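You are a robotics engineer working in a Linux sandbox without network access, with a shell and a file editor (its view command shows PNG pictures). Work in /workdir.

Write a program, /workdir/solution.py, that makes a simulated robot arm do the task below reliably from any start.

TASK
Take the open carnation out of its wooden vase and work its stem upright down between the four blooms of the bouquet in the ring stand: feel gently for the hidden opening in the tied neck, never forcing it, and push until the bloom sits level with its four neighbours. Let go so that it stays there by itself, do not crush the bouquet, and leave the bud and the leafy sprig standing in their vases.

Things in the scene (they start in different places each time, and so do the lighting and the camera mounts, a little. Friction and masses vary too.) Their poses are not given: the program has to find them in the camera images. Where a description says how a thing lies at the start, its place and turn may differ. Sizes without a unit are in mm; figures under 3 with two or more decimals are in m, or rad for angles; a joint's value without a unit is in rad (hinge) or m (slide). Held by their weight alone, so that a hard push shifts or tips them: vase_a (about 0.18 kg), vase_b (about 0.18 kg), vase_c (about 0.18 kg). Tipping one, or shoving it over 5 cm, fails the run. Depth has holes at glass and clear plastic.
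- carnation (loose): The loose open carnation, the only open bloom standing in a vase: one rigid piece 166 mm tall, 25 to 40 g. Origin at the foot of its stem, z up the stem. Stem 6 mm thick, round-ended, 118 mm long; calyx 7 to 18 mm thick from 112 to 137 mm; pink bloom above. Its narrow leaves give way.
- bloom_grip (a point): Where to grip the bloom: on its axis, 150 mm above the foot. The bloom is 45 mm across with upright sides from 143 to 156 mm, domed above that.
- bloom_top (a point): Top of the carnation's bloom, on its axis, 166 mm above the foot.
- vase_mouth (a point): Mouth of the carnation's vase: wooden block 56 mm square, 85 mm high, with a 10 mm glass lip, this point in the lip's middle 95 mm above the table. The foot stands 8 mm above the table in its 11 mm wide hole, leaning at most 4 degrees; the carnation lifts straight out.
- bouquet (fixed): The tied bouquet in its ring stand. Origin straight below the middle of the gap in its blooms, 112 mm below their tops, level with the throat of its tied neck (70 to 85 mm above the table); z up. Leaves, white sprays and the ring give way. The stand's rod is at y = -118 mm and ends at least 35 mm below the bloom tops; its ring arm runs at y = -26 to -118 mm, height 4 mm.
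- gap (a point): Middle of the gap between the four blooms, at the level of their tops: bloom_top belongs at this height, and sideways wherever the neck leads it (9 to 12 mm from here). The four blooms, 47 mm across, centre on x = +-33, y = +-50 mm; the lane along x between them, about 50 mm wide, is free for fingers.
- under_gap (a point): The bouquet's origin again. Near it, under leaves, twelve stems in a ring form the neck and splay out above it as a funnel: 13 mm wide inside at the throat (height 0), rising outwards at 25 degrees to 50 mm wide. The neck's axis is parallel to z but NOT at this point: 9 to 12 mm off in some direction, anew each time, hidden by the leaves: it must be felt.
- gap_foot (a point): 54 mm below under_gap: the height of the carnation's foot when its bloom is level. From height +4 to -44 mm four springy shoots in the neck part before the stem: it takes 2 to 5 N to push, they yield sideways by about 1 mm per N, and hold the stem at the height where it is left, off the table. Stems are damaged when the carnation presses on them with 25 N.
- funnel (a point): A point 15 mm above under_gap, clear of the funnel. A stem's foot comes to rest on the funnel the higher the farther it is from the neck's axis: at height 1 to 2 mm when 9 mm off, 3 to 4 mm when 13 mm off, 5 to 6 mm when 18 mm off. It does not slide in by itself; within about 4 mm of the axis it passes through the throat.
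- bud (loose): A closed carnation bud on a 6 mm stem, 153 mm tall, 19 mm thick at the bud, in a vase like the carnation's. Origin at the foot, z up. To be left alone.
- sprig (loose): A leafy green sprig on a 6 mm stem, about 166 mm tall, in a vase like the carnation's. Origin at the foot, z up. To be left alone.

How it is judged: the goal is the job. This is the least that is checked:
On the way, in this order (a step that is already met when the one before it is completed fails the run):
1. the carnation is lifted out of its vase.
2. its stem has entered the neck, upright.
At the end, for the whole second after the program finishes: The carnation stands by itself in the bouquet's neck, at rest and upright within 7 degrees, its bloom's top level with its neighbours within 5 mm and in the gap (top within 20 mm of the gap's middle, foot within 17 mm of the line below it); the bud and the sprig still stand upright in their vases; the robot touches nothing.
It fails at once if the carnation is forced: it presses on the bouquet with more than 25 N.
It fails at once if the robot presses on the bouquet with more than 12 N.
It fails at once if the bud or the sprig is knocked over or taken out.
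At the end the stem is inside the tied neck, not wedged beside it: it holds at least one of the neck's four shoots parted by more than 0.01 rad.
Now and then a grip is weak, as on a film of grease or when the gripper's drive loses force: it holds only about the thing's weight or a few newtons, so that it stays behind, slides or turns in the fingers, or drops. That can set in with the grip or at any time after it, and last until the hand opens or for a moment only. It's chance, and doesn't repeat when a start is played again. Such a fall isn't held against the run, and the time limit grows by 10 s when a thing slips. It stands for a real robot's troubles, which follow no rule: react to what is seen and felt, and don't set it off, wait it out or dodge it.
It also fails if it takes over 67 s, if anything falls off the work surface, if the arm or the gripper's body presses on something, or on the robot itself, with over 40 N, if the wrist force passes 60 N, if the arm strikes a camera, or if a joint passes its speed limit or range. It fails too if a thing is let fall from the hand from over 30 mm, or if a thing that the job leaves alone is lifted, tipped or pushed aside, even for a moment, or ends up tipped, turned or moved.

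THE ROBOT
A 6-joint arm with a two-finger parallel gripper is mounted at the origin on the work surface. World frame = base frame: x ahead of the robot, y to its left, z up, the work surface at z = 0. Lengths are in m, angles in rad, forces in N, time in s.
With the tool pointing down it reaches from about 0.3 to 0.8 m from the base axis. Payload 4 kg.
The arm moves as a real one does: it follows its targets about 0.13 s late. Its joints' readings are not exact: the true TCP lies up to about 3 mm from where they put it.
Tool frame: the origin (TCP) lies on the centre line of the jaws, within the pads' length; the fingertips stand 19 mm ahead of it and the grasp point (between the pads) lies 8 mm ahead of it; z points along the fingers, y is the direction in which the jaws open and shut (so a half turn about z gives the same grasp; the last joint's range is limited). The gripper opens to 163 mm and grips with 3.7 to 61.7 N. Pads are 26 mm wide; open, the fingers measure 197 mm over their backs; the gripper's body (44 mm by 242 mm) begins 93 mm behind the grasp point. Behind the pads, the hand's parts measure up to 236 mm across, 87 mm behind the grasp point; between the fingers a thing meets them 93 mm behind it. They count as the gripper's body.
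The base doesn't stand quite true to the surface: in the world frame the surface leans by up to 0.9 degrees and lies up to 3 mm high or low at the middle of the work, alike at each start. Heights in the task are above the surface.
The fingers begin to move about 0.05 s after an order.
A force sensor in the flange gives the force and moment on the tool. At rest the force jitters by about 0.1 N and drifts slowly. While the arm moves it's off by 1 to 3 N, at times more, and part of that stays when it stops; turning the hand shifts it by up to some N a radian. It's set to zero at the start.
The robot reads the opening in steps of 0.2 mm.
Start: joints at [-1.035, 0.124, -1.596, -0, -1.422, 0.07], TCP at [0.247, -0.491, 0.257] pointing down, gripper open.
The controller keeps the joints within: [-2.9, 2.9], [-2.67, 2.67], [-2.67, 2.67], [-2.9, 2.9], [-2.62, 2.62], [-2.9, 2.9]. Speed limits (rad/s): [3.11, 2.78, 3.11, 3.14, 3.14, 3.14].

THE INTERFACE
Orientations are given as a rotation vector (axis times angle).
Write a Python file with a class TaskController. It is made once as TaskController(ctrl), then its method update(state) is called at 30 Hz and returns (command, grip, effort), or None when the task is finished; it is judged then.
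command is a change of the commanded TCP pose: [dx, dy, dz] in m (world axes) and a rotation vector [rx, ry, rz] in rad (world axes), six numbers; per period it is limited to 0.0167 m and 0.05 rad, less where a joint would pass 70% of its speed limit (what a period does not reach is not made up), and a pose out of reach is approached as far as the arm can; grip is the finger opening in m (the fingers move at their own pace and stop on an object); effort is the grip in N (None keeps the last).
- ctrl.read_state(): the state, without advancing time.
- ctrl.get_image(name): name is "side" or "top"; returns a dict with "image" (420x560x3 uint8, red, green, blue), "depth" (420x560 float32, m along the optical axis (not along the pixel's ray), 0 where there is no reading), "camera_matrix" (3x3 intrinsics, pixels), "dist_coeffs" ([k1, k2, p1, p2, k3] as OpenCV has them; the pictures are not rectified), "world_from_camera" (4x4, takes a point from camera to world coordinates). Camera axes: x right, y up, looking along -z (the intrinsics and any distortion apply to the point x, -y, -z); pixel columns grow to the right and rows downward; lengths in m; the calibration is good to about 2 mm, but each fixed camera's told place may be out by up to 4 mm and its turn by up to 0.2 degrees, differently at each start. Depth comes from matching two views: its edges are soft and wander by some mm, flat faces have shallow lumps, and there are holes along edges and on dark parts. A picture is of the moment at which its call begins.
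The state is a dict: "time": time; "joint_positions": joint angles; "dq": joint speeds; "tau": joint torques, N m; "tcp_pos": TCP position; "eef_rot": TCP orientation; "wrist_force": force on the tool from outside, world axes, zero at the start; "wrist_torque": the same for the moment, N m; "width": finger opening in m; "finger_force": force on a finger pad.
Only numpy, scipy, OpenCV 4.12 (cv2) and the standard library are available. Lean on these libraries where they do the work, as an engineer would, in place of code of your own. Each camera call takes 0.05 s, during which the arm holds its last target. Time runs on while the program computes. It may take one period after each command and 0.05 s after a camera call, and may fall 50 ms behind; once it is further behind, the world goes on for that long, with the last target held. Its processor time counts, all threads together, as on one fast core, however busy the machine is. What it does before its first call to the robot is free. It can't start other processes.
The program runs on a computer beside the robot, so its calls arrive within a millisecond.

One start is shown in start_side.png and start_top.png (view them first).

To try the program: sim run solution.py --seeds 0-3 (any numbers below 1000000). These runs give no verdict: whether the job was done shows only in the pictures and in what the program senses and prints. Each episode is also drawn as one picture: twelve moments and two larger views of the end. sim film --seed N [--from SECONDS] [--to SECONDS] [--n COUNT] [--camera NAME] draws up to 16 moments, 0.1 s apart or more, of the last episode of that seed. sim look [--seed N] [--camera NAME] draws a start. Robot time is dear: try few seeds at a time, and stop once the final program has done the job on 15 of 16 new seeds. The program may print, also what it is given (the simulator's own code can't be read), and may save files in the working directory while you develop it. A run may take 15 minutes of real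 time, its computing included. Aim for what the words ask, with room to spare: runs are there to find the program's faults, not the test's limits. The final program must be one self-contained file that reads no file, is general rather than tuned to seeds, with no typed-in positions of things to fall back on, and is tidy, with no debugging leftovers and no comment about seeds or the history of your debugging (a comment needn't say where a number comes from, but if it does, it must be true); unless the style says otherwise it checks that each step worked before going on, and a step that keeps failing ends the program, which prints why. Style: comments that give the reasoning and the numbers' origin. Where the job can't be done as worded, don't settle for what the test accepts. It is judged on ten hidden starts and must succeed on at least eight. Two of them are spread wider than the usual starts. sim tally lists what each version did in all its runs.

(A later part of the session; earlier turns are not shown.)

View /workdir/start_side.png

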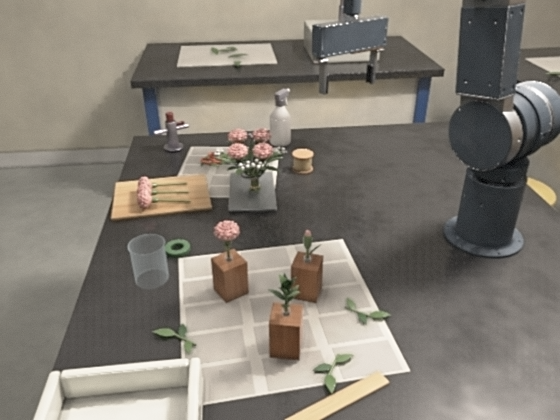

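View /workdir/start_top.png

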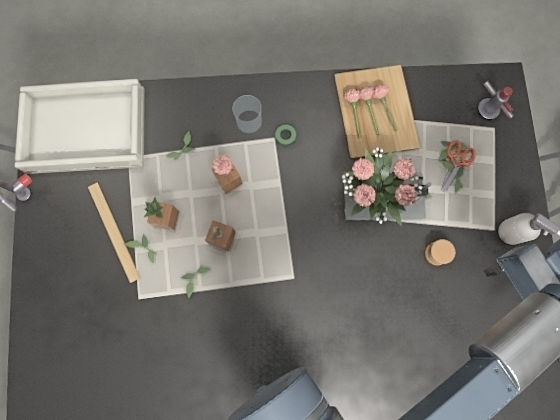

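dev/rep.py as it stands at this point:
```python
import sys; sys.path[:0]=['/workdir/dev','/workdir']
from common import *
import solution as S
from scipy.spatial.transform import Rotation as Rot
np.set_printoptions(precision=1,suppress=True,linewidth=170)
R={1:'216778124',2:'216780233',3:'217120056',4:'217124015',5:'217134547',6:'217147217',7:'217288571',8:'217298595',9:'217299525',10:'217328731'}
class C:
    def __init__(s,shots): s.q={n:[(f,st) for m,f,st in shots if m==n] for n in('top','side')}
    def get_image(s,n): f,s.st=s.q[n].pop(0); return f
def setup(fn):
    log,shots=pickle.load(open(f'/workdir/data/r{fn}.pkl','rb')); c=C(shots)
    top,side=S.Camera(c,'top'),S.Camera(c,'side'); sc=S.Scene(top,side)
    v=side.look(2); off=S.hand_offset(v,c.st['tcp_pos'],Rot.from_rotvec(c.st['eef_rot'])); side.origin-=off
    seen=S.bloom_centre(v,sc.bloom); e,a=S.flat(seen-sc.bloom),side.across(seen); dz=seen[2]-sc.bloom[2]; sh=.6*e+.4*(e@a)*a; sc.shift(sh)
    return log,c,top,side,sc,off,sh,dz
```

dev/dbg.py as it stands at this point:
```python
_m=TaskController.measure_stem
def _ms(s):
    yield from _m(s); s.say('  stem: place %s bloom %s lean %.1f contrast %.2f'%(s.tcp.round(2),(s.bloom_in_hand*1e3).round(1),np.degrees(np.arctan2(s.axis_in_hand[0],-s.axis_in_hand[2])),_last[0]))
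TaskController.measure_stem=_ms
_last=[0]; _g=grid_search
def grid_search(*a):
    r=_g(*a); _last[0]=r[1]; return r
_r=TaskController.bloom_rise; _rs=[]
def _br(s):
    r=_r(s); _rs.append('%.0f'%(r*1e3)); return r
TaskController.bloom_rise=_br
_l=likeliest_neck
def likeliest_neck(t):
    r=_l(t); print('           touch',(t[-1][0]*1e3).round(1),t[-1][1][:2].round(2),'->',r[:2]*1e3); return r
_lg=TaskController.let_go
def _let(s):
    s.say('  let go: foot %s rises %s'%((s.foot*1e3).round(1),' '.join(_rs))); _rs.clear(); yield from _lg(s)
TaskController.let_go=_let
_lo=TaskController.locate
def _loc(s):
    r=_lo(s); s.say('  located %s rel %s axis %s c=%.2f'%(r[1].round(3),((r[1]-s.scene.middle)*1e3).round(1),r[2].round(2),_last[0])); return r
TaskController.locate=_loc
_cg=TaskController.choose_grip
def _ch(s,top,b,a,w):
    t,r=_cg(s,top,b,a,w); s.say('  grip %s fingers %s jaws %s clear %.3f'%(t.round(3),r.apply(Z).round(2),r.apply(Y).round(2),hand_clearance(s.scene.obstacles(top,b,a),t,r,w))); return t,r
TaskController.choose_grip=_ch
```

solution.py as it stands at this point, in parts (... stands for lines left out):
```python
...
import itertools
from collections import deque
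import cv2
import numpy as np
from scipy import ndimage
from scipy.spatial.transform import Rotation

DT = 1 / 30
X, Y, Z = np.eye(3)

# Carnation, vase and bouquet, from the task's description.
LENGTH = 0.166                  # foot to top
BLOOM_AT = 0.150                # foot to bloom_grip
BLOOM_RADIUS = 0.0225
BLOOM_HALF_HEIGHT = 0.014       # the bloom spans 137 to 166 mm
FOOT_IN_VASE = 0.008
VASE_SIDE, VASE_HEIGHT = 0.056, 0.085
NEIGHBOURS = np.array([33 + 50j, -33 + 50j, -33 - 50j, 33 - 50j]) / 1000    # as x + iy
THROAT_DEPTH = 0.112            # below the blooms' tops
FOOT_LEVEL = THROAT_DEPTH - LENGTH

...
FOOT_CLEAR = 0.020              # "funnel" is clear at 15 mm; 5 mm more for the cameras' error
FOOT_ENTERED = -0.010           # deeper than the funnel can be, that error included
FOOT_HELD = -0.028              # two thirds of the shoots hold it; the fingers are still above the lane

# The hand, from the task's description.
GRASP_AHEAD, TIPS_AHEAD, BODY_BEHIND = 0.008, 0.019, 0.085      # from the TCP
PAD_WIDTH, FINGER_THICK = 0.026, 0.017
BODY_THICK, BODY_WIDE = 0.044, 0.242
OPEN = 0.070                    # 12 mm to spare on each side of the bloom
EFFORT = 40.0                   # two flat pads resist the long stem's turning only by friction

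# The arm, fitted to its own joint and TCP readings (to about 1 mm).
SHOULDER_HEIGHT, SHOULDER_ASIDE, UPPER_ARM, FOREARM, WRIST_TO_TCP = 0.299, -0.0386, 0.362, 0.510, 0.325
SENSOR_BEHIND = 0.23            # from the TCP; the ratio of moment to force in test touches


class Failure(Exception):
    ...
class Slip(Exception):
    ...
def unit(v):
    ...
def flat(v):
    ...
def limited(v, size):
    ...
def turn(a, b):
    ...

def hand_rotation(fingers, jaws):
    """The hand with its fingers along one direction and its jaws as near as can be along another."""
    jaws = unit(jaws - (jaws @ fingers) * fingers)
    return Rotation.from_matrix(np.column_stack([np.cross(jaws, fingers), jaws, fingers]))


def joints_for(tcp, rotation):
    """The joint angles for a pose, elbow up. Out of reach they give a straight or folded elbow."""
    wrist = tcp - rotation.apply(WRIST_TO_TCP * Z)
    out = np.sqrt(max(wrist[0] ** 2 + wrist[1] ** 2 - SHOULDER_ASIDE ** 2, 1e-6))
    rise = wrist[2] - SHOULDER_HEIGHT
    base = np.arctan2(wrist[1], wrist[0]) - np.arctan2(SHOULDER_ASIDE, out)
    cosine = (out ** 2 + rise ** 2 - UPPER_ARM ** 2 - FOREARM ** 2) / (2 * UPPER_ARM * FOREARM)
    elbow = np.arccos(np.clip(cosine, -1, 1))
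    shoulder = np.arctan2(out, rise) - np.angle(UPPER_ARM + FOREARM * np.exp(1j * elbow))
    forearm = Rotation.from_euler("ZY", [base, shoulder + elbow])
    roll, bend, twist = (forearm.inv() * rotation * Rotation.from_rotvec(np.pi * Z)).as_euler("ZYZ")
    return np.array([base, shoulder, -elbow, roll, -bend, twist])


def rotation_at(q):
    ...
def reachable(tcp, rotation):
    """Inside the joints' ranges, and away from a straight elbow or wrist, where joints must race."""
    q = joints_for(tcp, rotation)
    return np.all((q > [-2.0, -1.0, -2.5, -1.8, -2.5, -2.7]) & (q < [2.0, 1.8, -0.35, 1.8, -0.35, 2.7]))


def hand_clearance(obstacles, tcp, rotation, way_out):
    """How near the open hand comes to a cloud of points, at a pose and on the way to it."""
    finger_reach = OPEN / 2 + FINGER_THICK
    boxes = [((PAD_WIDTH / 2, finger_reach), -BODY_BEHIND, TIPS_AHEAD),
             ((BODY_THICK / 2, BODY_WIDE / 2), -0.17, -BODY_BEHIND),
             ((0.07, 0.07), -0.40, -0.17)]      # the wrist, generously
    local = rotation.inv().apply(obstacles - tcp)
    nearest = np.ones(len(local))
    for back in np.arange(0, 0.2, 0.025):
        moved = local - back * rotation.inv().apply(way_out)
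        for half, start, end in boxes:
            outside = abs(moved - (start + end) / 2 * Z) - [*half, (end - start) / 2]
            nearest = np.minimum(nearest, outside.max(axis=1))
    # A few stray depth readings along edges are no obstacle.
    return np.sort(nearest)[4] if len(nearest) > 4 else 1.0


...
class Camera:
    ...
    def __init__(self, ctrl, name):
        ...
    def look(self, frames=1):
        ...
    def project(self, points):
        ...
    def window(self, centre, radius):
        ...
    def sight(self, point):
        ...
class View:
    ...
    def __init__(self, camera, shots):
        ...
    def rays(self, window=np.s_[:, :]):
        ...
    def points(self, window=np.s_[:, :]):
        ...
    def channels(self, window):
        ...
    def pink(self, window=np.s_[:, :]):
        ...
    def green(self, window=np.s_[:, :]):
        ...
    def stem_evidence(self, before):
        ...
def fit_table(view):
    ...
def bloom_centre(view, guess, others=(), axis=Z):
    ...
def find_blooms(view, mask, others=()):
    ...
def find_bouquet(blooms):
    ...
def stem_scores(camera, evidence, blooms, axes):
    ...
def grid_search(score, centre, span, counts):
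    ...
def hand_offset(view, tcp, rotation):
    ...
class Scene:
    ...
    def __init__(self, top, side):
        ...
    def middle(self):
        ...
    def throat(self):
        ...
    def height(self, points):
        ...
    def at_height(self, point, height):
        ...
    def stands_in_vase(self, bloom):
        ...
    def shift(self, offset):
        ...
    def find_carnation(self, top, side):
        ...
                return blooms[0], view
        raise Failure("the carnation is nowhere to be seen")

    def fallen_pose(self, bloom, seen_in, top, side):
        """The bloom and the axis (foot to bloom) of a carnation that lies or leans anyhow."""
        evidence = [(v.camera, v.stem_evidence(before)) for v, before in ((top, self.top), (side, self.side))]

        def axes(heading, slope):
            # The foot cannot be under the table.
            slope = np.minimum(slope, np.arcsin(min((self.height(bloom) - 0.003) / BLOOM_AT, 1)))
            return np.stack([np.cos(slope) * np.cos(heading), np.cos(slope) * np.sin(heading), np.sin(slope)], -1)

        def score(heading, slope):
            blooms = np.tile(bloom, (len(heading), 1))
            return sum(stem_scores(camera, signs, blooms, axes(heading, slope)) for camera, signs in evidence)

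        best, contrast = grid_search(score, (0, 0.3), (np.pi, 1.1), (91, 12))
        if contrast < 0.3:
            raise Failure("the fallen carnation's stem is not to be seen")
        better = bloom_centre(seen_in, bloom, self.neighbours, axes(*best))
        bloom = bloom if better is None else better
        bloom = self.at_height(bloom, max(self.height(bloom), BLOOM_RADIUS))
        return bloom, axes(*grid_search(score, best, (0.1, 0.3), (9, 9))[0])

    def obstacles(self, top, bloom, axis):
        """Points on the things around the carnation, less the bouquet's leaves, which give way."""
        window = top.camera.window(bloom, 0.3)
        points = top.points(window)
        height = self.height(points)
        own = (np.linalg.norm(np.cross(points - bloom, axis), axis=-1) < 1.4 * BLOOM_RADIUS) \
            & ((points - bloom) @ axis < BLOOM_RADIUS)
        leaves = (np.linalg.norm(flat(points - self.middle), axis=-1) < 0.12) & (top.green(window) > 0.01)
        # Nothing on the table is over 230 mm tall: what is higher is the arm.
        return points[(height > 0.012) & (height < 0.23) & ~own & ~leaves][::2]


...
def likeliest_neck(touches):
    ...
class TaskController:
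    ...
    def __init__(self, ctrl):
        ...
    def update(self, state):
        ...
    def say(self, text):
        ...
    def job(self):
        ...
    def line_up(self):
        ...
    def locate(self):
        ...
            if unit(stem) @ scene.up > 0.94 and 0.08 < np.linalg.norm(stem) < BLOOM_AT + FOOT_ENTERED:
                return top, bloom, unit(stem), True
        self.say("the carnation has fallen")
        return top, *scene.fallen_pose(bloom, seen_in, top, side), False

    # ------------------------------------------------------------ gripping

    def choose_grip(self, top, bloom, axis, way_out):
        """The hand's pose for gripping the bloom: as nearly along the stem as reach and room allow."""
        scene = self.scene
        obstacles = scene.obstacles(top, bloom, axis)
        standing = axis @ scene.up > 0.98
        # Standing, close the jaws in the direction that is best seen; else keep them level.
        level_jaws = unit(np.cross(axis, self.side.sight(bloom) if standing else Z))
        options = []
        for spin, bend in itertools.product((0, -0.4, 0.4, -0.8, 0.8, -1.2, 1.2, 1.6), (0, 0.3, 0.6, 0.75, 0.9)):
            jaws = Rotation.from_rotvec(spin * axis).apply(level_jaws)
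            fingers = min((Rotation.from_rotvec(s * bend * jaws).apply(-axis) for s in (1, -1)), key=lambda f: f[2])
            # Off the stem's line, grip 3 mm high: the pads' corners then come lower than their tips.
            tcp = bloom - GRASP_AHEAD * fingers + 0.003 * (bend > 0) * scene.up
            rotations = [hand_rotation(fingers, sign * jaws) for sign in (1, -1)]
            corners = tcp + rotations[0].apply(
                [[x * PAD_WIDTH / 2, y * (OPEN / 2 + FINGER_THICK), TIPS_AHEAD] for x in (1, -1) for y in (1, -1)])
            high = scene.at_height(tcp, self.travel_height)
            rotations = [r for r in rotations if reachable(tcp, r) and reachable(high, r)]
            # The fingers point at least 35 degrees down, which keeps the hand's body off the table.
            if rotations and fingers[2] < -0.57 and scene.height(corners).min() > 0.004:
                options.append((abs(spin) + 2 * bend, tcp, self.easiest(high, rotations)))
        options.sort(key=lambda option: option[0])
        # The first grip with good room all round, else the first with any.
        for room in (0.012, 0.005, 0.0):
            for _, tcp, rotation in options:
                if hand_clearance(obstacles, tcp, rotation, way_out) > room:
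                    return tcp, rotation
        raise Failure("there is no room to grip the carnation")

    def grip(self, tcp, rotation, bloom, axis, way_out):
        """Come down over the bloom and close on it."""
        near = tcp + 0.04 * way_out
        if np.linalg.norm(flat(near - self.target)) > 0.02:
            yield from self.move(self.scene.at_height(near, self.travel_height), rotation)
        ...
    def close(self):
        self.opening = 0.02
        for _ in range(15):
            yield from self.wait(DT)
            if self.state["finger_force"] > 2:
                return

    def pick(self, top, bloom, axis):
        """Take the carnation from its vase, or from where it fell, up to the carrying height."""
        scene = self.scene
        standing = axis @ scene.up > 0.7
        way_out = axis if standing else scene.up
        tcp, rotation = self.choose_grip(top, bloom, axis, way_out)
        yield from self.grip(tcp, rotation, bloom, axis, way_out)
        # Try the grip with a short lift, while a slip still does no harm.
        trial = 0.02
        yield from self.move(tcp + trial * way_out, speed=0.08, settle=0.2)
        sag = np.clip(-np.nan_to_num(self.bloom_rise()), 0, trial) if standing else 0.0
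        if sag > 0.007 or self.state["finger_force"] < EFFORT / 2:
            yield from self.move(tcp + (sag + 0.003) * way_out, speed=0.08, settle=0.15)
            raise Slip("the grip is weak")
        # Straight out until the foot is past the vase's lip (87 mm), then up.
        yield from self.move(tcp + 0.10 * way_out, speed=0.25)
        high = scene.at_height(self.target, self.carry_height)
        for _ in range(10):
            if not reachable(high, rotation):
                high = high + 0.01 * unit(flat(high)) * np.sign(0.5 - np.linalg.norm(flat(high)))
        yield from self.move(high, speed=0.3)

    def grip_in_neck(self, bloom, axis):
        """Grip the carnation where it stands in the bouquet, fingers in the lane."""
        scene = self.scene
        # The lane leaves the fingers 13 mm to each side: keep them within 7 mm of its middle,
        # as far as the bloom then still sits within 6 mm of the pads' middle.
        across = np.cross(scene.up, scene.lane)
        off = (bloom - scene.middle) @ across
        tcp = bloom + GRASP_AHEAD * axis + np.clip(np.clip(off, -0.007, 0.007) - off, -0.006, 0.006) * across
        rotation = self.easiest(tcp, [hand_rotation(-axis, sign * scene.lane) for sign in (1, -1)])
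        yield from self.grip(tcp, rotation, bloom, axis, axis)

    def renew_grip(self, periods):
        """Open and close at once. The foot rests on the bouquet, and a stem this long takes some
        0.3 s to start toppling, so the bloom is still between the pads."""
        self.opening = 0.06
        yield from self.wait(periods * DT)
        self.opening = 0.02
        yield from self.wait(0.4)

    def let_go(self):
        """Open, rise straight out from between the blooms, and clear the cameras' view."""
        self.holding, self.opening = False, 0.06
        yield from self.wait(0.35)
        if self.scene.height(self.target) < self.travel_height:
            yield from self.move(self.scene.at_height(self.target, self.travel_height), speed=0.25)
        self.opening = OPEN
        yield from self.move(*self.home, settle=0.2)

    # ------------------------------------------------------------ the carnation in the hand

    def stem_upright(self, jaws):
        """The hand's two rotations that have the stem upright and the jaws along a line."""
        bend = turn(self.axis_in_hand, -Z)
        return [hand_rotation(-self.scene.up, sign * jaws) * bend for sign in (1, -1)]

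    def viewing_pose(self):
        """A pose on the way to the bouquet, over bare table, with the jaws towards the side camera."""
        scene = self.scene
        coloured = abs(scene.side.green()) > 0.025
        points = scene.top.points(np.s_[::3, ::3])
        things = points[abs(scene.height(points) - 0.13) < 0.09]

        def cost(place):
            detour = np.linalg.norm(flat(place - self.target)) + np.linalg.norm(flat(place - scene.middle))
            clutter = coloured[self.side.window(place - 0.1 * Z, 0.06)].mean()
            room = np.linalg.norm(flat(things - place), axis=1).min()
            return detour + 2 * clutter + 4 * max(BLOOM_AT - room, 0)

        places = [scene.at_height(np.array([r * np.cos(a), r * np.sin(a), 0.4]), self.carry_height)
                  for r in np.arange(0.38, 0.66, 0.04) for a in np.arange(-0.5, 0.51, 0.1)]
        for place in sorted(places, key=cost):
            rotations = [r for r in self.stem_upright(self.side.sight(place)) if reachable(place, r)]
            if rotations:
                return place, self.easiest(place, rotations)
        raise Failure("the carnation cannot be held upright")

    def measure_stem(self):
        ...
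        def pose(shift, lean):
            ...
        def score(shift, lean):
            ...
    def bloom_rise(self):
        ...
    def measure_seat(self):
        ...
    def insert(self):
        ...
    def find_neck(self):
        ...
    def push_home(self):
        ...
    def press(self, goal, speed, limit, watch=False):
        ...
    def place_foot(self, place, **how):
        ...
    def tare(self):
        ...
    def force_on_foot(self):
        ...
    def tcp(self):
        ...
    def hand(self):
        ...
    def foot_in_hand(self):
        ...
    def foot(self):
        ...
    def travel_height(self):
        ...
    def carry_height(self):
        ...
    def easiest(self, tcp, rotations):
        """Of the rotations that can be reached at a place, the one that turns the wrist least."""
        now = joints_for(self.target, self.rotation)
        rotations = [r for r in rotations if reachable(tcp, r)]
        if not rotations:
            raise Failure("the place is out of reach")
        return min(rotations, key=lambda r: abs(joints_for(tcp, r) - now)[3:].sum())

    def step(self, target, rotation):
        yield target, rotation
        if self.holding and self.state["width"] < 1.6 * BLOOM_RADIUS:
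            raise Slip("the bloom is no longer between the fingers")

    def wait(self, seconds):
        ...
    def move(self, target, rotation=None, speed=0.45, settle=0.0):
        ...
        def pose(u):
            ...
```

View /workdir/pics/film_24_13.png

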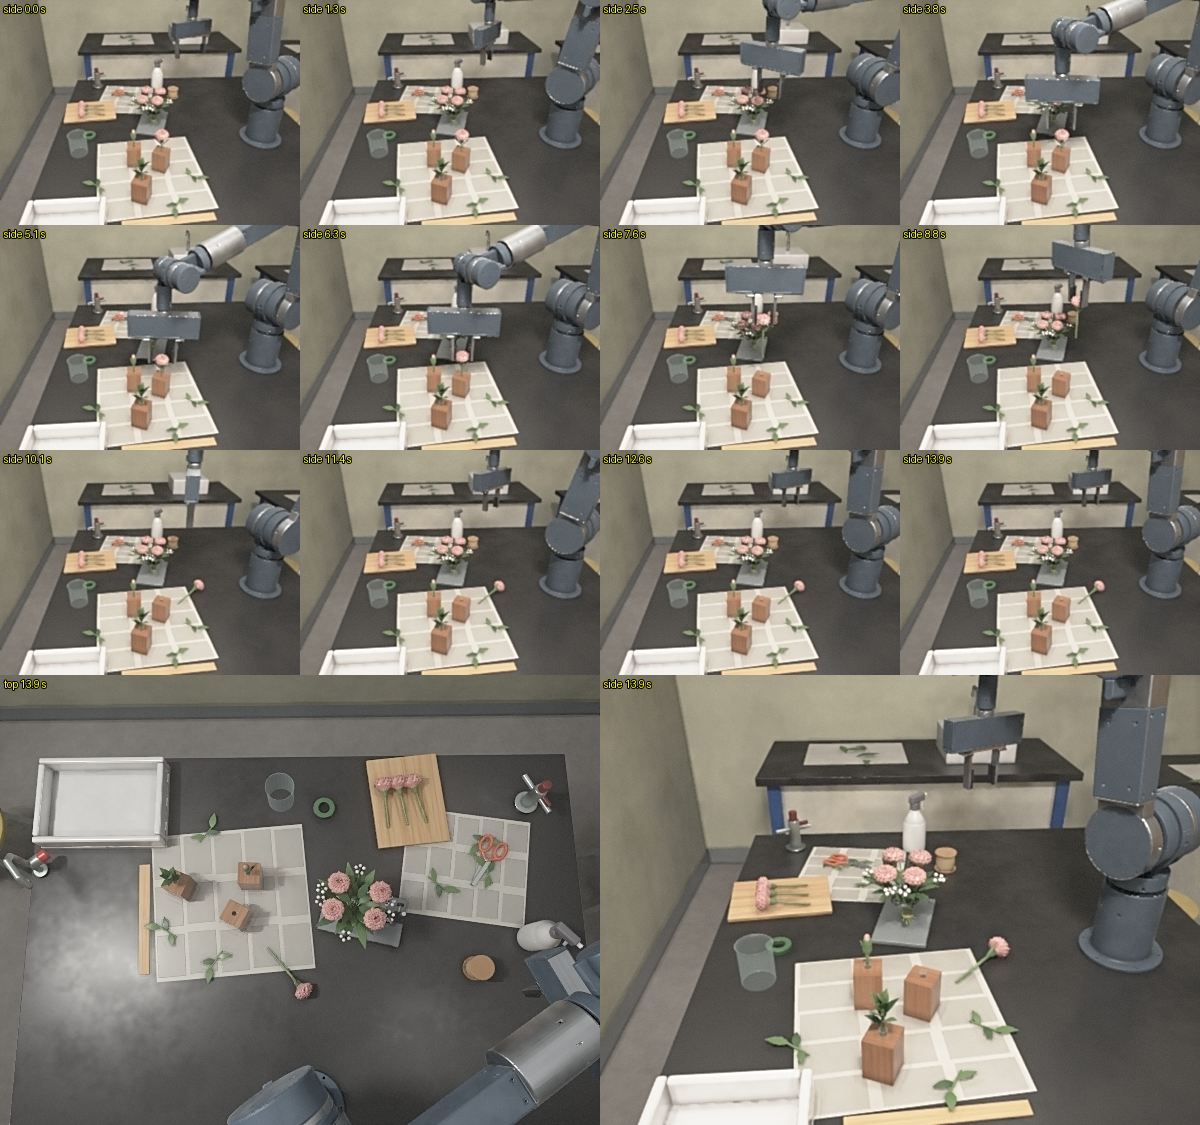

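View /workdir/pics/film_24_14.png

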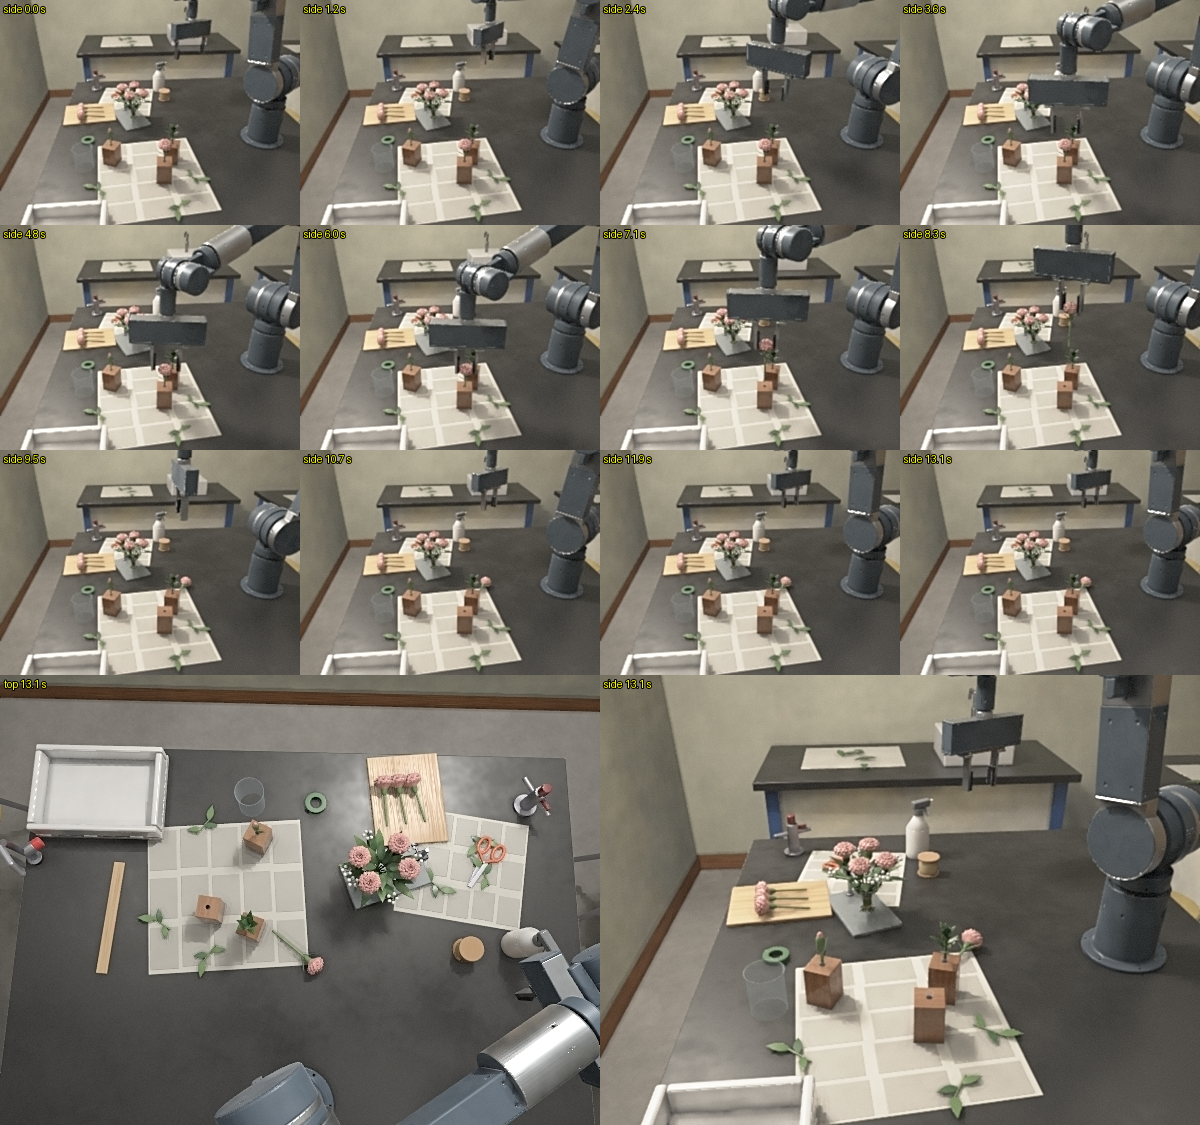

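```bash
cd /workdir; python3 - <<'E'
s=open('solution.py').read()
def rep(a,b):
    global s
    assert s.count(a)==1,(s.count(a),a); s=s.replace(a,b)
rep("[-2.0, -1.0, -2.5, -1.8, -2.5, -2.7]","[-2.0, -1.0, -2.6, -1.8, -2.5, -2.7]")
rep("return np.sort(nearest)[4] if len(nearest) > 4 else 1.0","return np.partition(nearest, 2)[2]")
rep('''        def axes(heading, slope):
            # The foot cannot be under the table.
            slope = np.minimum(slope, np.arcsin(min((self.height(bloom) - 0.003) / BLOOM_AT, 1)))
            return np.stack([np.cos(slope) * np.cos(heading), np.cos(slope) * np.sin(heading), np.sin(slope)], -1)

        def score(heading, slope):
            blooms = np.tile(bloom, (len(heading), 1))
            return sum(stem_scores(camera, signs, blooms, axes(heading, slope)) for camera, signs in evidence)

        best, contrast = grid_search(score, (0, 0.3), (np.pi, 1.1), (91, 12))
        if contrast < 0.3:
            raise Failure("the fallen carnation's stem is not to be seen")
        better = bloom_centre(seen_in, bloom, self.neighbours, axes(*best))
        bloom = bloom if better is None else better
        bloom = self.at_height(bloom, max(self.height(bloom), BLOOM_RADIUS))
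        return bloom, axes(*grid_search(score, best, (0.1, 0.3), (9, 9))[0])
''','''        def score(heading, raised):
            axes = lying_axis(self.height(bloom), heading, raised)
            blooms = np.tile(bloom, (len(axes), 1))
            # From above a raised foot looks much like one on the table, which is far likelier.
            return sum(stem_scores(*signs, blooms, axes) for signs in evidence) - 0.4 * (raised > 0)

        best, contrast = grid_search(score, (0, 0.11), (np.pi, 0.11), (91, 11))
        if contrast < 0.3:
            raise Failure("the fallen carnation's stem is not to be seen")
        # Knowing which way the bloom faces gives its centre better, and that the stem's direction.
        better = bloom_centre(seen_in, bloom, self.neighbours, lying_axis(self.height(bloom), *best))
        bloom = bloom if better is None else better
        bloom = self.at_height(bloom, max(self.height(bloom), BLOOM_RADIUS))
        best, _ = grid_search(score, best, (0.1, 0.02), (9, 9))
        return bloom, lying_axis(self.height(bloom), *best)
''')
rep('''        window = top.camera.window(bloom, 0.3)
        points = top.points(window)
        height = self.height(points)
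        own = (np.linalg.norm(np.cross(points - bloom, axis), axis=-1) < 1.4 * BLOOM_RADIUS) \\
            & ((points - bloom) @ axis < BLOOM_RADIUS)
        leaves = (np.linalg.norm(flat(points - self.middle), axis=-1) < 0.12) & (top.green(window) > 0.01)
        # Nothing on the table is over 230 mm tall: what is higher is the arm.
        return points[(height > 0.012) & (height < 0.23) & ~own & ~leaves][::2]
''','''        sparse = np.s_[::2, ::2]
        points = top.points(sparse)
        height = self.height(points)
        own = (np.linalg.norm(np.cross(points - bloom, axis), axis=-1) < 1.4 * BLOOM_RADIUS) \\
            & (abs((points - bloom) @ axis + BLOOM_AT / 2) < BLOOM_AT / 2 + BLOOM_RADIUS)
        leaves = (np.linalg.norm(flat(points - self.middle), axis=-1) < 0.12) & (top.green(sparse) > 0.01)
        # Lower is the table's depth noise, higher is the arm.
        return points[(height > 0.008) & (height < 0.23) & ~own & ~leaves]
''')
rep('''def joints_for(''','''def lying_axis(bloom_height, heading, raised=0.0):
    """The axis of a carnation whose foot is on the table, or raised above it by so much."""
    sine = np.clip((bloom_height - STEM_RADIUS - np.maximum(raised, 0)) / BLOOM_AT, -0.99, 0.99)
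    level = np.sqrt(1 - sine ** 2)
    return np.stack([level * np.cos(heading), level * np.sin(heading), sine], axis=-1)


def work_places():
    """A grid of places at which the arm works with ease."""
    return [np.array([reach * np.cos(angle), reach * np.sin(angle), 0])
            for reach in np.arange(0.38, 0.67, 0.04) for angle in np.arange(-0.7, 0.71, 0.1)]


def joints_for(''')
rep("BLOOM_RADIUS = 0.0225\n","BLOOM_RADIUS, STEM_RADIUS = 0.0225, 0.003\n")
rep('''        places = [scene.at_height(np.array([r * np.cos(a), r * np.sin(a), 0.4]), self.carry_height)
                  for r in np.arange(0.38, 0.66, 0.04) for a in np.arange(-0.5, 0.51, 0.1)]
        for place in sorted(places, key=cost):''','''        for place in sorted((scene.at_height(p, self.carry_height) for p in work_places()), key=cost):''')
rep('''    def choose_grip(self, top, bloom, axis, way_out):''','''    def choose_grip(self, obstacles, bloom, axis, way_out):''')
rep('''        obstacles = scene.obstacles(top, bloom, axis)
        standing = axis @ scene.up > 0.98''','''        standing = axis @ scene.up > 0.98''')
rep('''        for spin, bend in itertools.product((0, -0.4, 0.4, -0.8, 0.8, -1.2, 1.2, 1.6), (0, 0.3, 0.6, 0.75, 0.9)):''',
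'''        # The jaws are spun about the stem, and the fingers bent away from its line.
        spins = (0, -0.4, 0.4, -0.8, 0.8, -1.2, 1.2, 1.6)
        for spin, bend in itertools.product(spins, (0, 0.3, 0.6, 0.75, MOST_BEND, 1.2, 1.45, 1.75, 2.0)):''')
rep('''            high = scene.at_height(tcp, self.travel_height)
            rotations = [r for r in rotations if reachable(tcp, r) and reachable(high, r)]
            # The fingers point at least 35 degrees down, which keeps the hand's body off the table.
            if rotations and fingers[2] < -0.57 and scene.height(corners).min() > 0.004:
                options.append((abs(spin) + 2 * bend, tcp, self.easiest(high, rotations)))
        options.sort(key=lambda option: option[0])
        # The first grip with good room all round, else the first with any.
        for room in (0.012, 0.005, 0.0):
            for _, tcp, rotation in options:
                if hand_clearance(obstacles, tcp, rotation, way_out) > room:
                    return tcp, rotation
        raise Failure("there is no room to grip the carnation")
''','''            # The fingers point at least 35 degrees down, which keeps the hand's body off the table.
            if fingers[2] < -0.57 and scene.height(corners).min() > 0.004:
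                options.append((abs(spin) + 2 * bend, tcp, rotations))
        # The first grip with 12 mm of room all round, else the one with the most.
        best, most_room = None, 0.0
        for _, tcp, rotations in sorted(options, key=lambda option: option[0]):
            rotations = [r for r in rotations if self.can_lower_to(tcp, r)]
            room = hand_clearance(obstacles, tcp, rotations[0], way_out) if rotations else 0.0
            if room > most_room:
                best, most_room = (tcp, self.easiest(tcp, rotations)), room
            if room > 0.012:
                break
        if best is None:
            raise Failure("there is no room to grip the carnation")
        return best
''')
a=s.index('    def pick(self'); b=s.index('    def grip_in_neck')
s=s[:a]+'''    def pick(self, top, bloom, axis):
        """Take the carnation from its vase, or from where it fell, in a grip that can hold it upright."""
        scene = self.scene
        obstacles = scene.obstacles(top, bloom, axis)
        standing = axis @ scene.up > 0.7
        way_out = axis if standing else scene.up
        yield from self.grip(*self.choose_grip(obstacles, bloom, axis, way_out), bloom, axis, way_out)
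        yield from self.lift(way_out, standing)
        if self.axis_in_hand @ -Z < np.cos(MOST_BEND + 0.05):
            self.say("laying the carnation down for a better grip")
            bloom, axis, laying, gripping = self.resting_place(obstacles)
            yield from self.move(scene.at_height(laying[0], self.travel_height), laying[1])
            yield from self.move(laying[0], speed=0.3, settle=0.25)
            self.holding, self.opening = False, OPEN
            yield from self.wait(0.3)
            yield from self.grip(*gripping, bloom, axis, scene.up)
            yield from self.lift(scene.up, False)

    def lift(self, way_out, standing):
        """Try the grip with a short lift, while a slip still does no harm, then take the carnation up."""
        start, trial = self.target, 0.02
        yield from self.move(start + trial * way_out, speed=0.08, settle=0.2)
        sag = np.clip(-np.nan_to_num(self.bloom_rise()), 0, trial) if standing else 0.0
        if sag > 0.007 or self.state["finger_force"] < EFFORT / 2:
            yield from self.move(start + (sag + 0.003) * way_out, speed=0.08, settle=0.15)
            raise Slip("the grip is weak")
        if standing:
            yield from self.move(start + 0.10 * way_out, speed=0.25)        # the vase's hole is 87 mm deep
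        high = self.scene.at_height(self.target, self.carry_height if standing else self.travel_height)
        # Far out the arm cannot rise that high without coming in a little.
        nearer = (high - back * unit(flat(high)) for back in np.arange(0, 0.06, 0.01))
        yield from self.move(next((p for p in nearer if reachable(p, self.rotation)), high), speed=0.35)

    def resting_place(self, obstacles):
        """The nearest way to lay the held carnation on bare table so that it can be gripped at a slant:
        its bloom, its axis, the hand's pose for laying it down and the one for gripping it again."""
        scene = self.scene
        now = self.rotation.apply(self.axis_in_hand)
        height = BLOOM_RADIUS + 0.003       # it is let go just above the table
        options = itertools.product(work_places(), np.arange(-3, 3.1, 0.5))
        for place, swing in sorted(options, key=lambda o: np.linalg.norm(flat(o[0] - self.target)) + 0.1 * abs(o[1])):
            bloom, axis = scene.at_height(place, height), lying_axis(height, np.arctan2(now[1], now[0]) + swing)
            stem = bloom - np.outer(np.linspace(0, BLOOM_AT, 5), axis)
            if np.linalg.norm(flat(obstacles[:, None] - stem), axis=-1).min() < 0.035:
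                continue
            along = hand_rotation(-axis, np.cross(axis, Z) * np.sign(self.rotation.apply(Y) @ np.cross(now, Z)))
            bend = turn(self.axis_in_hand, -Z)
            held, slanted = along * bend, along * Rotation.from_rotvec(0.7 * unit(bend.as_rotvec()))
            poses = (bloom - held.apply(self.bloom_in_hand), held), (bloom - slanted.apply(GRASP_AHEAD * Z), slanted)
            if all(self.can_lower_to(*pose) and hand_clearance(obstacles, *pose, Z) > 0.015 for pose in poses):
                return bloom - 0.003 * scene.up, axis, *poses
        raise Failure("there is no room to lay the carnation down")

'''+s[b:]
rep('''    def step(self, target''','''    def can_lower_to(self, tcp, rotation):
        return reachable(tcp, rotation) and reachable(self.scene.at_height(tcp, self.travel_height), rotation)

    def step(self, target''')
rep("EFFORT = 40.0 ","MOST_BEND = 0.9                 # between fingers and stem; with more, the wrist would hang among the flowers\nEFFORT = 40.0 ")
open('solution.py','w').write(s)
d=open('dev/dbg.py').read().replace("s.scene.obstacles(top,b,a)","top"); open('dev/dbg.py','w').write(d)
E
cat > dev/t3.py <<'E'
from rep import *
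import time
np.set_printoptions(precision=3)
for fn in sys.argv[1:]:
    log,c,top,side,sc,off,sh,dz=setup(fn)
    c.q['top']=c.q['top'][-5:]; c.q['side']=c.q['side'][-2:]
    class K:
        def read_state(s): return log[0]
    T=S.TaskController(K()); T.top,T.side,T.scene=top,side,sc
    t=time.process_time(); tv,b,a,n=T.locate(); print(b,a,n,time.process_time()-t)
    ob=sc.obstacles(tv,b,a); w=a if a[2]>.7 else sc.up; tcp,r=T.choose_grip(ob,b,a,w); print(len(ob),tcp,r.apply(S.Z),r.apply(S.Y),S.joints_for(tcp,r),S.hand_clearance(ob,tcp,r,w),time.process_time()-t)
    T.target,T.rotation=sc.at_height(tcp,.28),r; T.bloom_in_hand=r.inv().apply(b-tcp); T.axis_in_hand=r.inv().apply(a); print('bend',np.arccos(-T.axis_in_hand[2]))
    b,a,l,g=T.resting_place(ob); print(b,a,l[0],l[1].apply(S.Z),S.joints_for(*l),g[0],g[1].apply(S.Z),S.joints_for(*g),time.process_time()-t)
E
cd dev; python3 t3.py 218037708 218030042
```

```text
Traceback (most recent call last):
  File "/workdir/dev/t3.py", line 5, in <module>
    log,c,top,side,sc,off,sh,dz=setup(fn)
                                ~~~~~^^^^
  File "/workdir/dev/rep.py", line 14, in setup
    seen=S.bloom_centre(v,sc.bloom); e,a=S.flat(seen-sc.bloom),side.across(seen); dz=seen[2]-sc.bloom[2]; sh=.6*e+.4*(e@a)*a; sc.shift(sh)
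                                                               ^^^^^^^^^^^
AttributeError: 'Camera' object has no attribute 'across'
```

```bash
cd /workdir/dev; sed -i 's/side.across(seen)/np.cross(S.Z,side.sight(seen))/' rep.py; python3 t3.py 218037708 218030042
```

```text
  0.0 s  the carnation has fallen
[0.29  0.01  0.027] [-0.762 -0.632  0.143] False 0.34165198499999994
6523 [0.29  0.01  0.038] [-0.017 -0.014 -1.   ] [ 0.638 -0.77  -0.   ] [ 0.179 -0.396 -2.524 -0.013 -1.033 -0.507] 0.05030507976725951 0.444571791
bend 1.45
[ 0.314 -0.215  0.024] [-0.365 -0.919  0.15 ] [ 0.314 -0.215  0.038] [-0.011 -0.028 -1.   ] [-0.473 -0.109 -2.299 -0.036 -0.949 -1.644] [ 0.312 -0.22   0.033] [ 0.244  0.613 -0.752] [-0.984  0.337 -2.027  0.599 -1.295 -2.499] 1.2781067849999999
  0.0 s  the carnation has fallen
[ 0.343 -0.041  0.025] [-0.594 -0.794  0.13 ] False 0.28249231500000027
6381 [ 0.339 -0.046  0.034] [ 0.447  0.596 -0.667] [-0.8  0.6 -0. ] [-0.764  0.009 -2.498  1.006 -1.066  0.738] 0.08168977834140251 0.40085944900000037
bend 0.6000000000000003
[ 0.372 -0.076  0.025] [-0.593 -0.791  0.15 ] [ 0.369 -0.08   0.037] [ 0.438  0.585 -0.682] [-0.765  0.098 -2.377  0.976 -1.068  0.775] [ 0.369 -0.08   0.034] [ 0.395  0.528 -0.752] [-0.696  0.024 -2.395  0.899 -1.     0.903] 0.4496663670000003
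```

```bash
cd /workdir; . dev/fn.sh; mk table; sim run dev/run.py --seeds 13-14
```

```text
seed 13: stopped at 55.66 s: the program stopped with an error, or used up its computing time (55.66 s, 0.11 s of it while the program computed)
  peaks (forces smoothed over 0.04 s; joint_speed as a share of its limit): {'wrist_N': 6.93, 'joint_speed': 0.53}
  printed:
    Traceback (most recent call last):
      File "/workdir/dev/run.py", line 970, in update
        fn='/workdir/data/r%d.pkl'%(int(_tm.time()*1000)%10**9); _pk.dump((s.log,s.rec.shots),open(fn,'wb')); print('LOG',fn)
                                                                 ~~~~~~~~^^^^^^^^^^^^^^^^^^^^^^^^^^^^^^^^^^^
    OSError: [Errno 27] File too large
      4.0 s    grip [0.483 0.182 0.171] fingers [ 0.01  0.01 -1.  ] jaws [ 0.99 -0.13  0.  ] clear 0.050
    INJECT table 9.15 [0.396 0.097 0.379]
      9.6 s  the bloom is no longer between the fingers
      9.6 s    let go: foot [-122.9  194.5  137.5] rises -0
     12.1 s  the carnation has fallen
     12.1 s    located [0.282 0.026 0.029] rel [-214.9  144.2 -150.5] axis [-0.85 -0.5   0.15] c=2.06
     12.1 s    grip [0.282 0.026 0.04 ] fingers [-0.03 -0.01 -1.  ] jaws [ 0.5  -0.86  0.  ] clear 0.060
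     18.4 s  laying the carnation down for a better grip
     27.8 s    stem: place [0.37 0.07 0.38] bloom [-2.5 -0.  10.7] lean -41.0 contrast 2.23
               touch [-1.3  0.7 -0.7] [-0.53  0.14] -> [-9.  3.]
     39.1 s  the stem is in the neck after 1 touches
     40.8 s    let go: foot [ -9.3   2.5 -27.8] rises 2 1 -1 0 -2 -2 -0 -1 -1
     43.3 s    located [ 0.491 -0.11   0.205] rel [-4.9  8.3 26.3] axis [0.03 0.04 1.  ] c=2.23
     43.3 s  the bloom stands +26.3 mm from level, 10 mm from the middle
     51.5 s    let go: foot [-10.9   1.2 -53.8] rises 
     55.3 s    located [ 0.487 -0.119  0.179] rel [-9.6 -0.6  0. ] axis [-0.01 -0.04  1.  ] c=2.23
     55.3 s  the bloom stands +0.1 mm from level, 10 mm from the middle
     55.3 s  done
seed 14: stopped at 48.98 s: the program stopped with an error, or used up its computing time (48.98 s)
  peaks (forces smoothed over 0.04 s; joint_speed as a share of its limit): {'wrist_N': 5.94, 'joint_speed': 0.43}
  printed:
    Traceback (most recent call last):
      File "/workdir/dev/run.py", line 970, in update
        fn='/workdir/data/r%d.pkl'%(int(_tm.time()*1000)%10**9); _pk.dump((s.log,s.rec.shots),open(fn,'wb')); print('LOG',fn)
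                                                                 ~~~~~~~~^^^^^^^^^^^^^^^^^^^^^^^^^^^^^^^^^^^
    OSError: [Errno 27] File too large
      4.0 s    grip [0.481 0.233 0.171] fingers [ 0.    0.01 -1.  ] jaws [ 0.99 -0.15  0.  ] clear 0.063
    INJECT table 8.58 [0.438 0.118 0.381]
      9.0 s  the bloom is no longer between the fingers
      9.0 s    let go: foot [-179.4  217.   137.4] rises -3
     11.3 s  the carnation has fallen
     11.3 s    located [ 0.341 -0.043  0.026] rel [-240.   150.3 -154.2] axis [-0.59 -0.8   0.13] c=1.14
     11.3 s    grip [ 0.338 -0.048  0.034] fingers [ 0.44  0.6  -0.67] jaws [-0.8   0.59 -0.  ] clear 0.082
     20.2 s    stem: place [ 0.37 -0.08  0.38] bloom [ 3.2  0.  10.7] lean 34.5 contrast 1.67
               touch [ 0.5  0.2 -0.5] [0.31 0.06] -> [9. 2.]
     32.8 s  the stem is in the neck after 1 touches
     34.5 s    let go: foot [  7.6   7.3 -27.7] rises -1 -1 0 1 -1 1 1 0 1
     38.9 s    located [ 0.586 -0.192  0.208] rel [ 5.2  1.7 27.4] axis [-0.02 -0.04  1.  ] c=1.67
     38.9 s  the bloom stands +27.3 mm from level, 6 mm from the middle
     45.9 s    let go: foot [  7.5   6.2 -53.8] rises 
     48.6 s    located [ 0.585 -0.189  0.18 ] rel [ 4.2  4.  -0.4] axis [-0.04 -0.02  1.  ] c=1.67
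     48.6 s  the bloom stands -0.4 mm from level, 6 mm from the middle
     48.6 s  done
seed 13 drawn, picture: /workdir/pics/film_26_13.png
seed 14 drawn, picture: /workdir/pics/film_26_14.png
2 run
```

```bash
cd /workdir; sed -i 's/_pk.dump((s.log,s.rec.shots)/_pk.dump((s.log,s.rec.shots if len(s.rec.shots)<36 else s.rec.shots[:16]+s.rec.shots[-20:])/' dev/mk.py; . dev/fn.sh; mk weak; sim run dev/run.py --seeds 6; mk funnel; sim run dev/run.py --seeds 15; mk bouquet; sim run dev/run.py --seeds 16; mk vase; sim run dev/run.py --seeds 17; mk neck; sim run dev/run.py --seeds 18
```

View /workdir/pics/film_26_13.png

```text
seed 6: ran (30.52 s)
  peaks (forces smoothed over 0.04 s; joint_speed as a share of its limit): {'wrist_N': 3.9, 'joint_speed': 0.45}
  printed:
      4.1 s    grip [0.538 0.19  0.166] fingers [ 0.01  0.01 -1.  ] jaws [ 1.   -0.09  0.  ] clear 0.055
      9.8 s    stem: place [0.42 0.04 0.37] bloom [-1.2  0.   8. ] lean 0.2 contrast 1.60
    INJECT weak 14.08 [ 0.551 -0.197  0.249]
               touch [ 0.6 -0.4  0.9] [ 0.23 -0.04] -> [10. -2.]
     21.7 s  the stem is in the neck after 1 touches
     26.3 s    let go: foot [  6.8  -3.3 -53.8] rises -2 1 1 -2 -2 -1 -2 -1 -0 1
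     28.9 s    located [ 0.554 -0.201  0.173] rel [ 2.1 -5.6 -0.6] axis [-0.07 -0.03  1.  ] c=1.60
     28.9 s  the bloom stands -0.6 mm from level, 6 mm from the middle
     28.9 s  done
    LOG /workdir/data/r218545187.pkl
seed 6 drawn, picture: /workdir/pics/film_27_6.png
1 run
seed 15: stopped at 67.00 s: out of time (67.0 s, 0.15 s of it while the program computed)
  peaks (forces smoothed over 0.04 s; joint_speed as a share of its limit): {'wrist_N': 6.96, 'joint_speed': 0.51}
  printed:
      3.9 s    grip [0.473 0.245 0.172] fingers [ 0.    0.01 -1.  ] jaws [ 0.99 -0.17  0.  ] clear 0.060
      9.6 s    stem: place [0.42 0.04 0.38] bloom [-1.2  0.   8. ] lean 0.5 contrast 1.66
    INJECT funnel 13.85 [ 0.636 -0.06   0.256]
     14.3 s  the bloom is no longer between the fingers
     14.3 s    let go: foot [0.1 0.  9.2] rises -4 -4 -4
     17.6 s  the carnation has fallen
     17.6 s    located [0.706 0.152 0.026] rel [  70.5  211.9 -152.1] axis [ 0.12 -0.98  0.13] c=2.09
     17.6 s    grip [0.706 0.152 0.037] fingers [ 0.   -0.01 -1.  ] jaws [0.99 0.12 0.  ] clear 0.003
     25.2 s  laying the carnation down for a better grip
     35.0 s    stem: place [0.42 0.04 0.38] bloom [-1.4  0.   9.8] lean -42.2 contrast 1.78
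               touch [0.5 0.  3.3] [-0.13 -0.08] -> [-9. -6.]
               touch [-8.5 -7.1  3.2] [ 0.22 -0.3 ] -> [ 1.73472348e-14 -1.20000000e+01]
     52.9 s  the stem is in the neck after 2 touches
     54.6 s    let go: foot [  1.2 -12.4 -28. ] rises 2 2 4 3 2 2 3 4 5
     57.6 s    located [ 0.631 -0.068  0.202] rel [-4.2 -7.5 24.3] axis [-0.04  0.03  1.  ] c=1.78
     57.6 s  the bloom stands +24.4 mm from level, 8 mm from the middle
     65.2 s    let go: foot [  1.2 -12.  -53.8] rises 
    LOG /workdir/data/r218847088.pkl
seed 15 drawn, picture: /workdir/pics/film_28_15.png
1 run
seed 16: ran (56.92 s)
  peaks (forces smoothed over 0.04 s; joint_speed as a share of its limit): {'wrist_N': 8.28, 'joint_speed': 0.46}
  printed:
      4.1 s    grip [0.569 0.159 0.168] fingers [ 0.01  0.01 -1.  ] jaws [ 1.   -0.07  0.01] clear 0.054
     10.0 s    stem: place [ 0.37 -0.08  0.38] bloom [1.9 0.  8. ] lean -0.0 contrast 1.71
    INJECT bouquet 12.42 [ 0.554 -0.189  0.357]
     12.8 s  the bloom is no longer between the fingers
     12.8 s    let go: foot [-0.5 -1.4 55.4] rises -3 -2 -2
     14.9 s  the carnation has fallen
     14.9 s    located [ 0.403 -0.295  0.022] rel [-152.8 -107.7 -156.2] axis [-0.11 -0.98  0.14] c=1.00
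     14.9 s    grip [ 0.402 -0.301  0.03 ] fingers [ 0.08  0.74 -0.67] jaws [-0.99  0.11  0.  ] clear 0.024
     23.2 s    stem: place [ 0.35 -0.3   0.38] bloom [ 2.2 -0.  10. ] lean 35.0 contrast 1.24
               touch [ 0.3 -0.   4.7] [-0.05 -0.07] -> [-7.5 -9. ]
               touch [-7.3 -9.   3.1] [0.17 0.06] -> [ 1.73472348e-14 -1.05000000e+01]
               touch [-1.9 -9.1  2.7] [-0.74  0.24] -> [-4.5 -6. ]
               touch [-5.1 -4.3 -1.2] [-0.22  0.6 ] -> [-8.  -1.5]
     40.2 s  the stem is in the neck after 4 touches
     41.9 s    let go: foot [ -5.8   4.5 -27.8] rises -2 -1 0 1 0 0 1 2 -0 -1 0
     45.7 s    located [ 0.548 -0.189  0.205] rel [-7.8 -0.8 26.6] axis [-0.02 -0.04  1.  ] c=1.24
     45.7 s  the bloom stands +26.7 mm from level, 8 mm from the middle
     52.6 s    let go: foot [ -6.    3.1 -53.8] rises 
     55.3 s    located [ 0.549 -0.187  0.177] rel [-6.3  0.5 -0.8] axis [-0.01 -0.03  1.  ] c=1.24
     55.3 s  the bloom stands -0.8 mm from level, 6 mm from the middle
     55.3 s  done
    LOG /workdir/data/r219094038.pkl
seed 16 drawn, picture: /workdir/pics/film_29_16.png
1 run
seed 17: ran (40.38 s)
  peaks (forces smoothed over 0.04 s; joint_speed as a share of its limit): {'wrist_N': 4.64, 'joint_speed': 0.44}
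  printed:
      3.9 s    grip [0.473 0.136 0.173] fingers [ 0.    0.01 -1.  ] jaws [ 0.99 -0.15  0.  ] clear 0.068
    INJECT vase 7.38 [0.471 0.134 0.312]
      7.8 s  the bloom is no longer between the fingers
      7.8 s    let go: foot [-109.9  349.2  138.6] rises -1
     11.0 s    located [0.478 0.138 0.164] rel [-105.7  351.3  -12.8] axis [-0.   -0.01  1.  ] c=0.00
     11.0 s    grip [0.478 0.137 0.172] fingers [ 0.    0.01 -1.  ] jaws [ 0.99 -0.15  0.  ] clear 0.062
     20.1 s    stem: place [ 0.42 -0.05  0.38] bloom [-1.2  0.   8. ] lean 2.2 contrast 1.98
               touch [ 0.9 -0.4 -2.4] [0.38 0.06] -> [8.5 1. ]
     31.5 s  the stem is in the neck after 1 touches
     36.1 s    let go: foot [  4.8   7.9 -53.8] rises -1 -2 -2 -1 -2 -1 -1 1 0 -1
     38.7 s    located [ 0.592 -0.203  0.177] rel [ 8.4 10.9  0.2] axis [0.   0.04 1.  ] c=1.98
     38.7 s  the bloom stands +0.0 mm from level, 14 mm from the middle
     38.7 s  done
    LOG /workdir/data/r219251110.pkl
seed 17 drawn, picture: /workdir/pics/film_30_17.png
1 run
seed 18: ran (40.67 s, 0.07 s of it while the program computed)
  peaks (forces smoothed over 0.04 s; joint_speed as a share of its limit): {'wrist_N': 7.76, 'joint_speed': 0.53}
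  printed:
      4.3 s    grip [0.622 0.206 0.163] fingers [ 0.    0.01 -1.  ] jaws [1.   0.04 0.  ] clear 0.051
     10.0 s    stem: place [ 0.62 -0.    0.37] bloom [-3.1 -0.   8. ] lean -0.4 contrast 1.60
               touch [ 1.6  0.2 -1.2] [ 0.3  -0.11] -> [ 9.  -2.5]
     21.1 s  the stem is in the neck after 1 touches
    INJECT neck 21.77 [ 0.477 -0.222  0.219]
     25.6 s    let go: foot [ 10.5  -2.7 -53.8] rises 0 -0 -0 -1 -0 -1 -0 1 2 3
     29.2 s    located [ 0.472 -0.217  0.177] rel [3.8 6.2 6.4] axis [-0.07  0.07  1.  ] c=1.60
     29.2 s  the bloom stands +6.3 mm from level, 7 mm from the middle
     35.4 s    let go: foot [ 12.2  -4.5 -53.4] rises 
     39.0 s    located [ 0.472 -0.227  0.17 ] rel [ 3.9 -4.  -1. ] axis [-0.07 -0.03  1.  ] c=1.60
     39.0 s  the bloom stands -1.0 mm from level, 6 mm from the middle
     39.0 s  done
    LOG /workdir/data/r219414924.pkl
seed 18 drawn, picture: /workdir/pics/film_31_18.png
1 run
```

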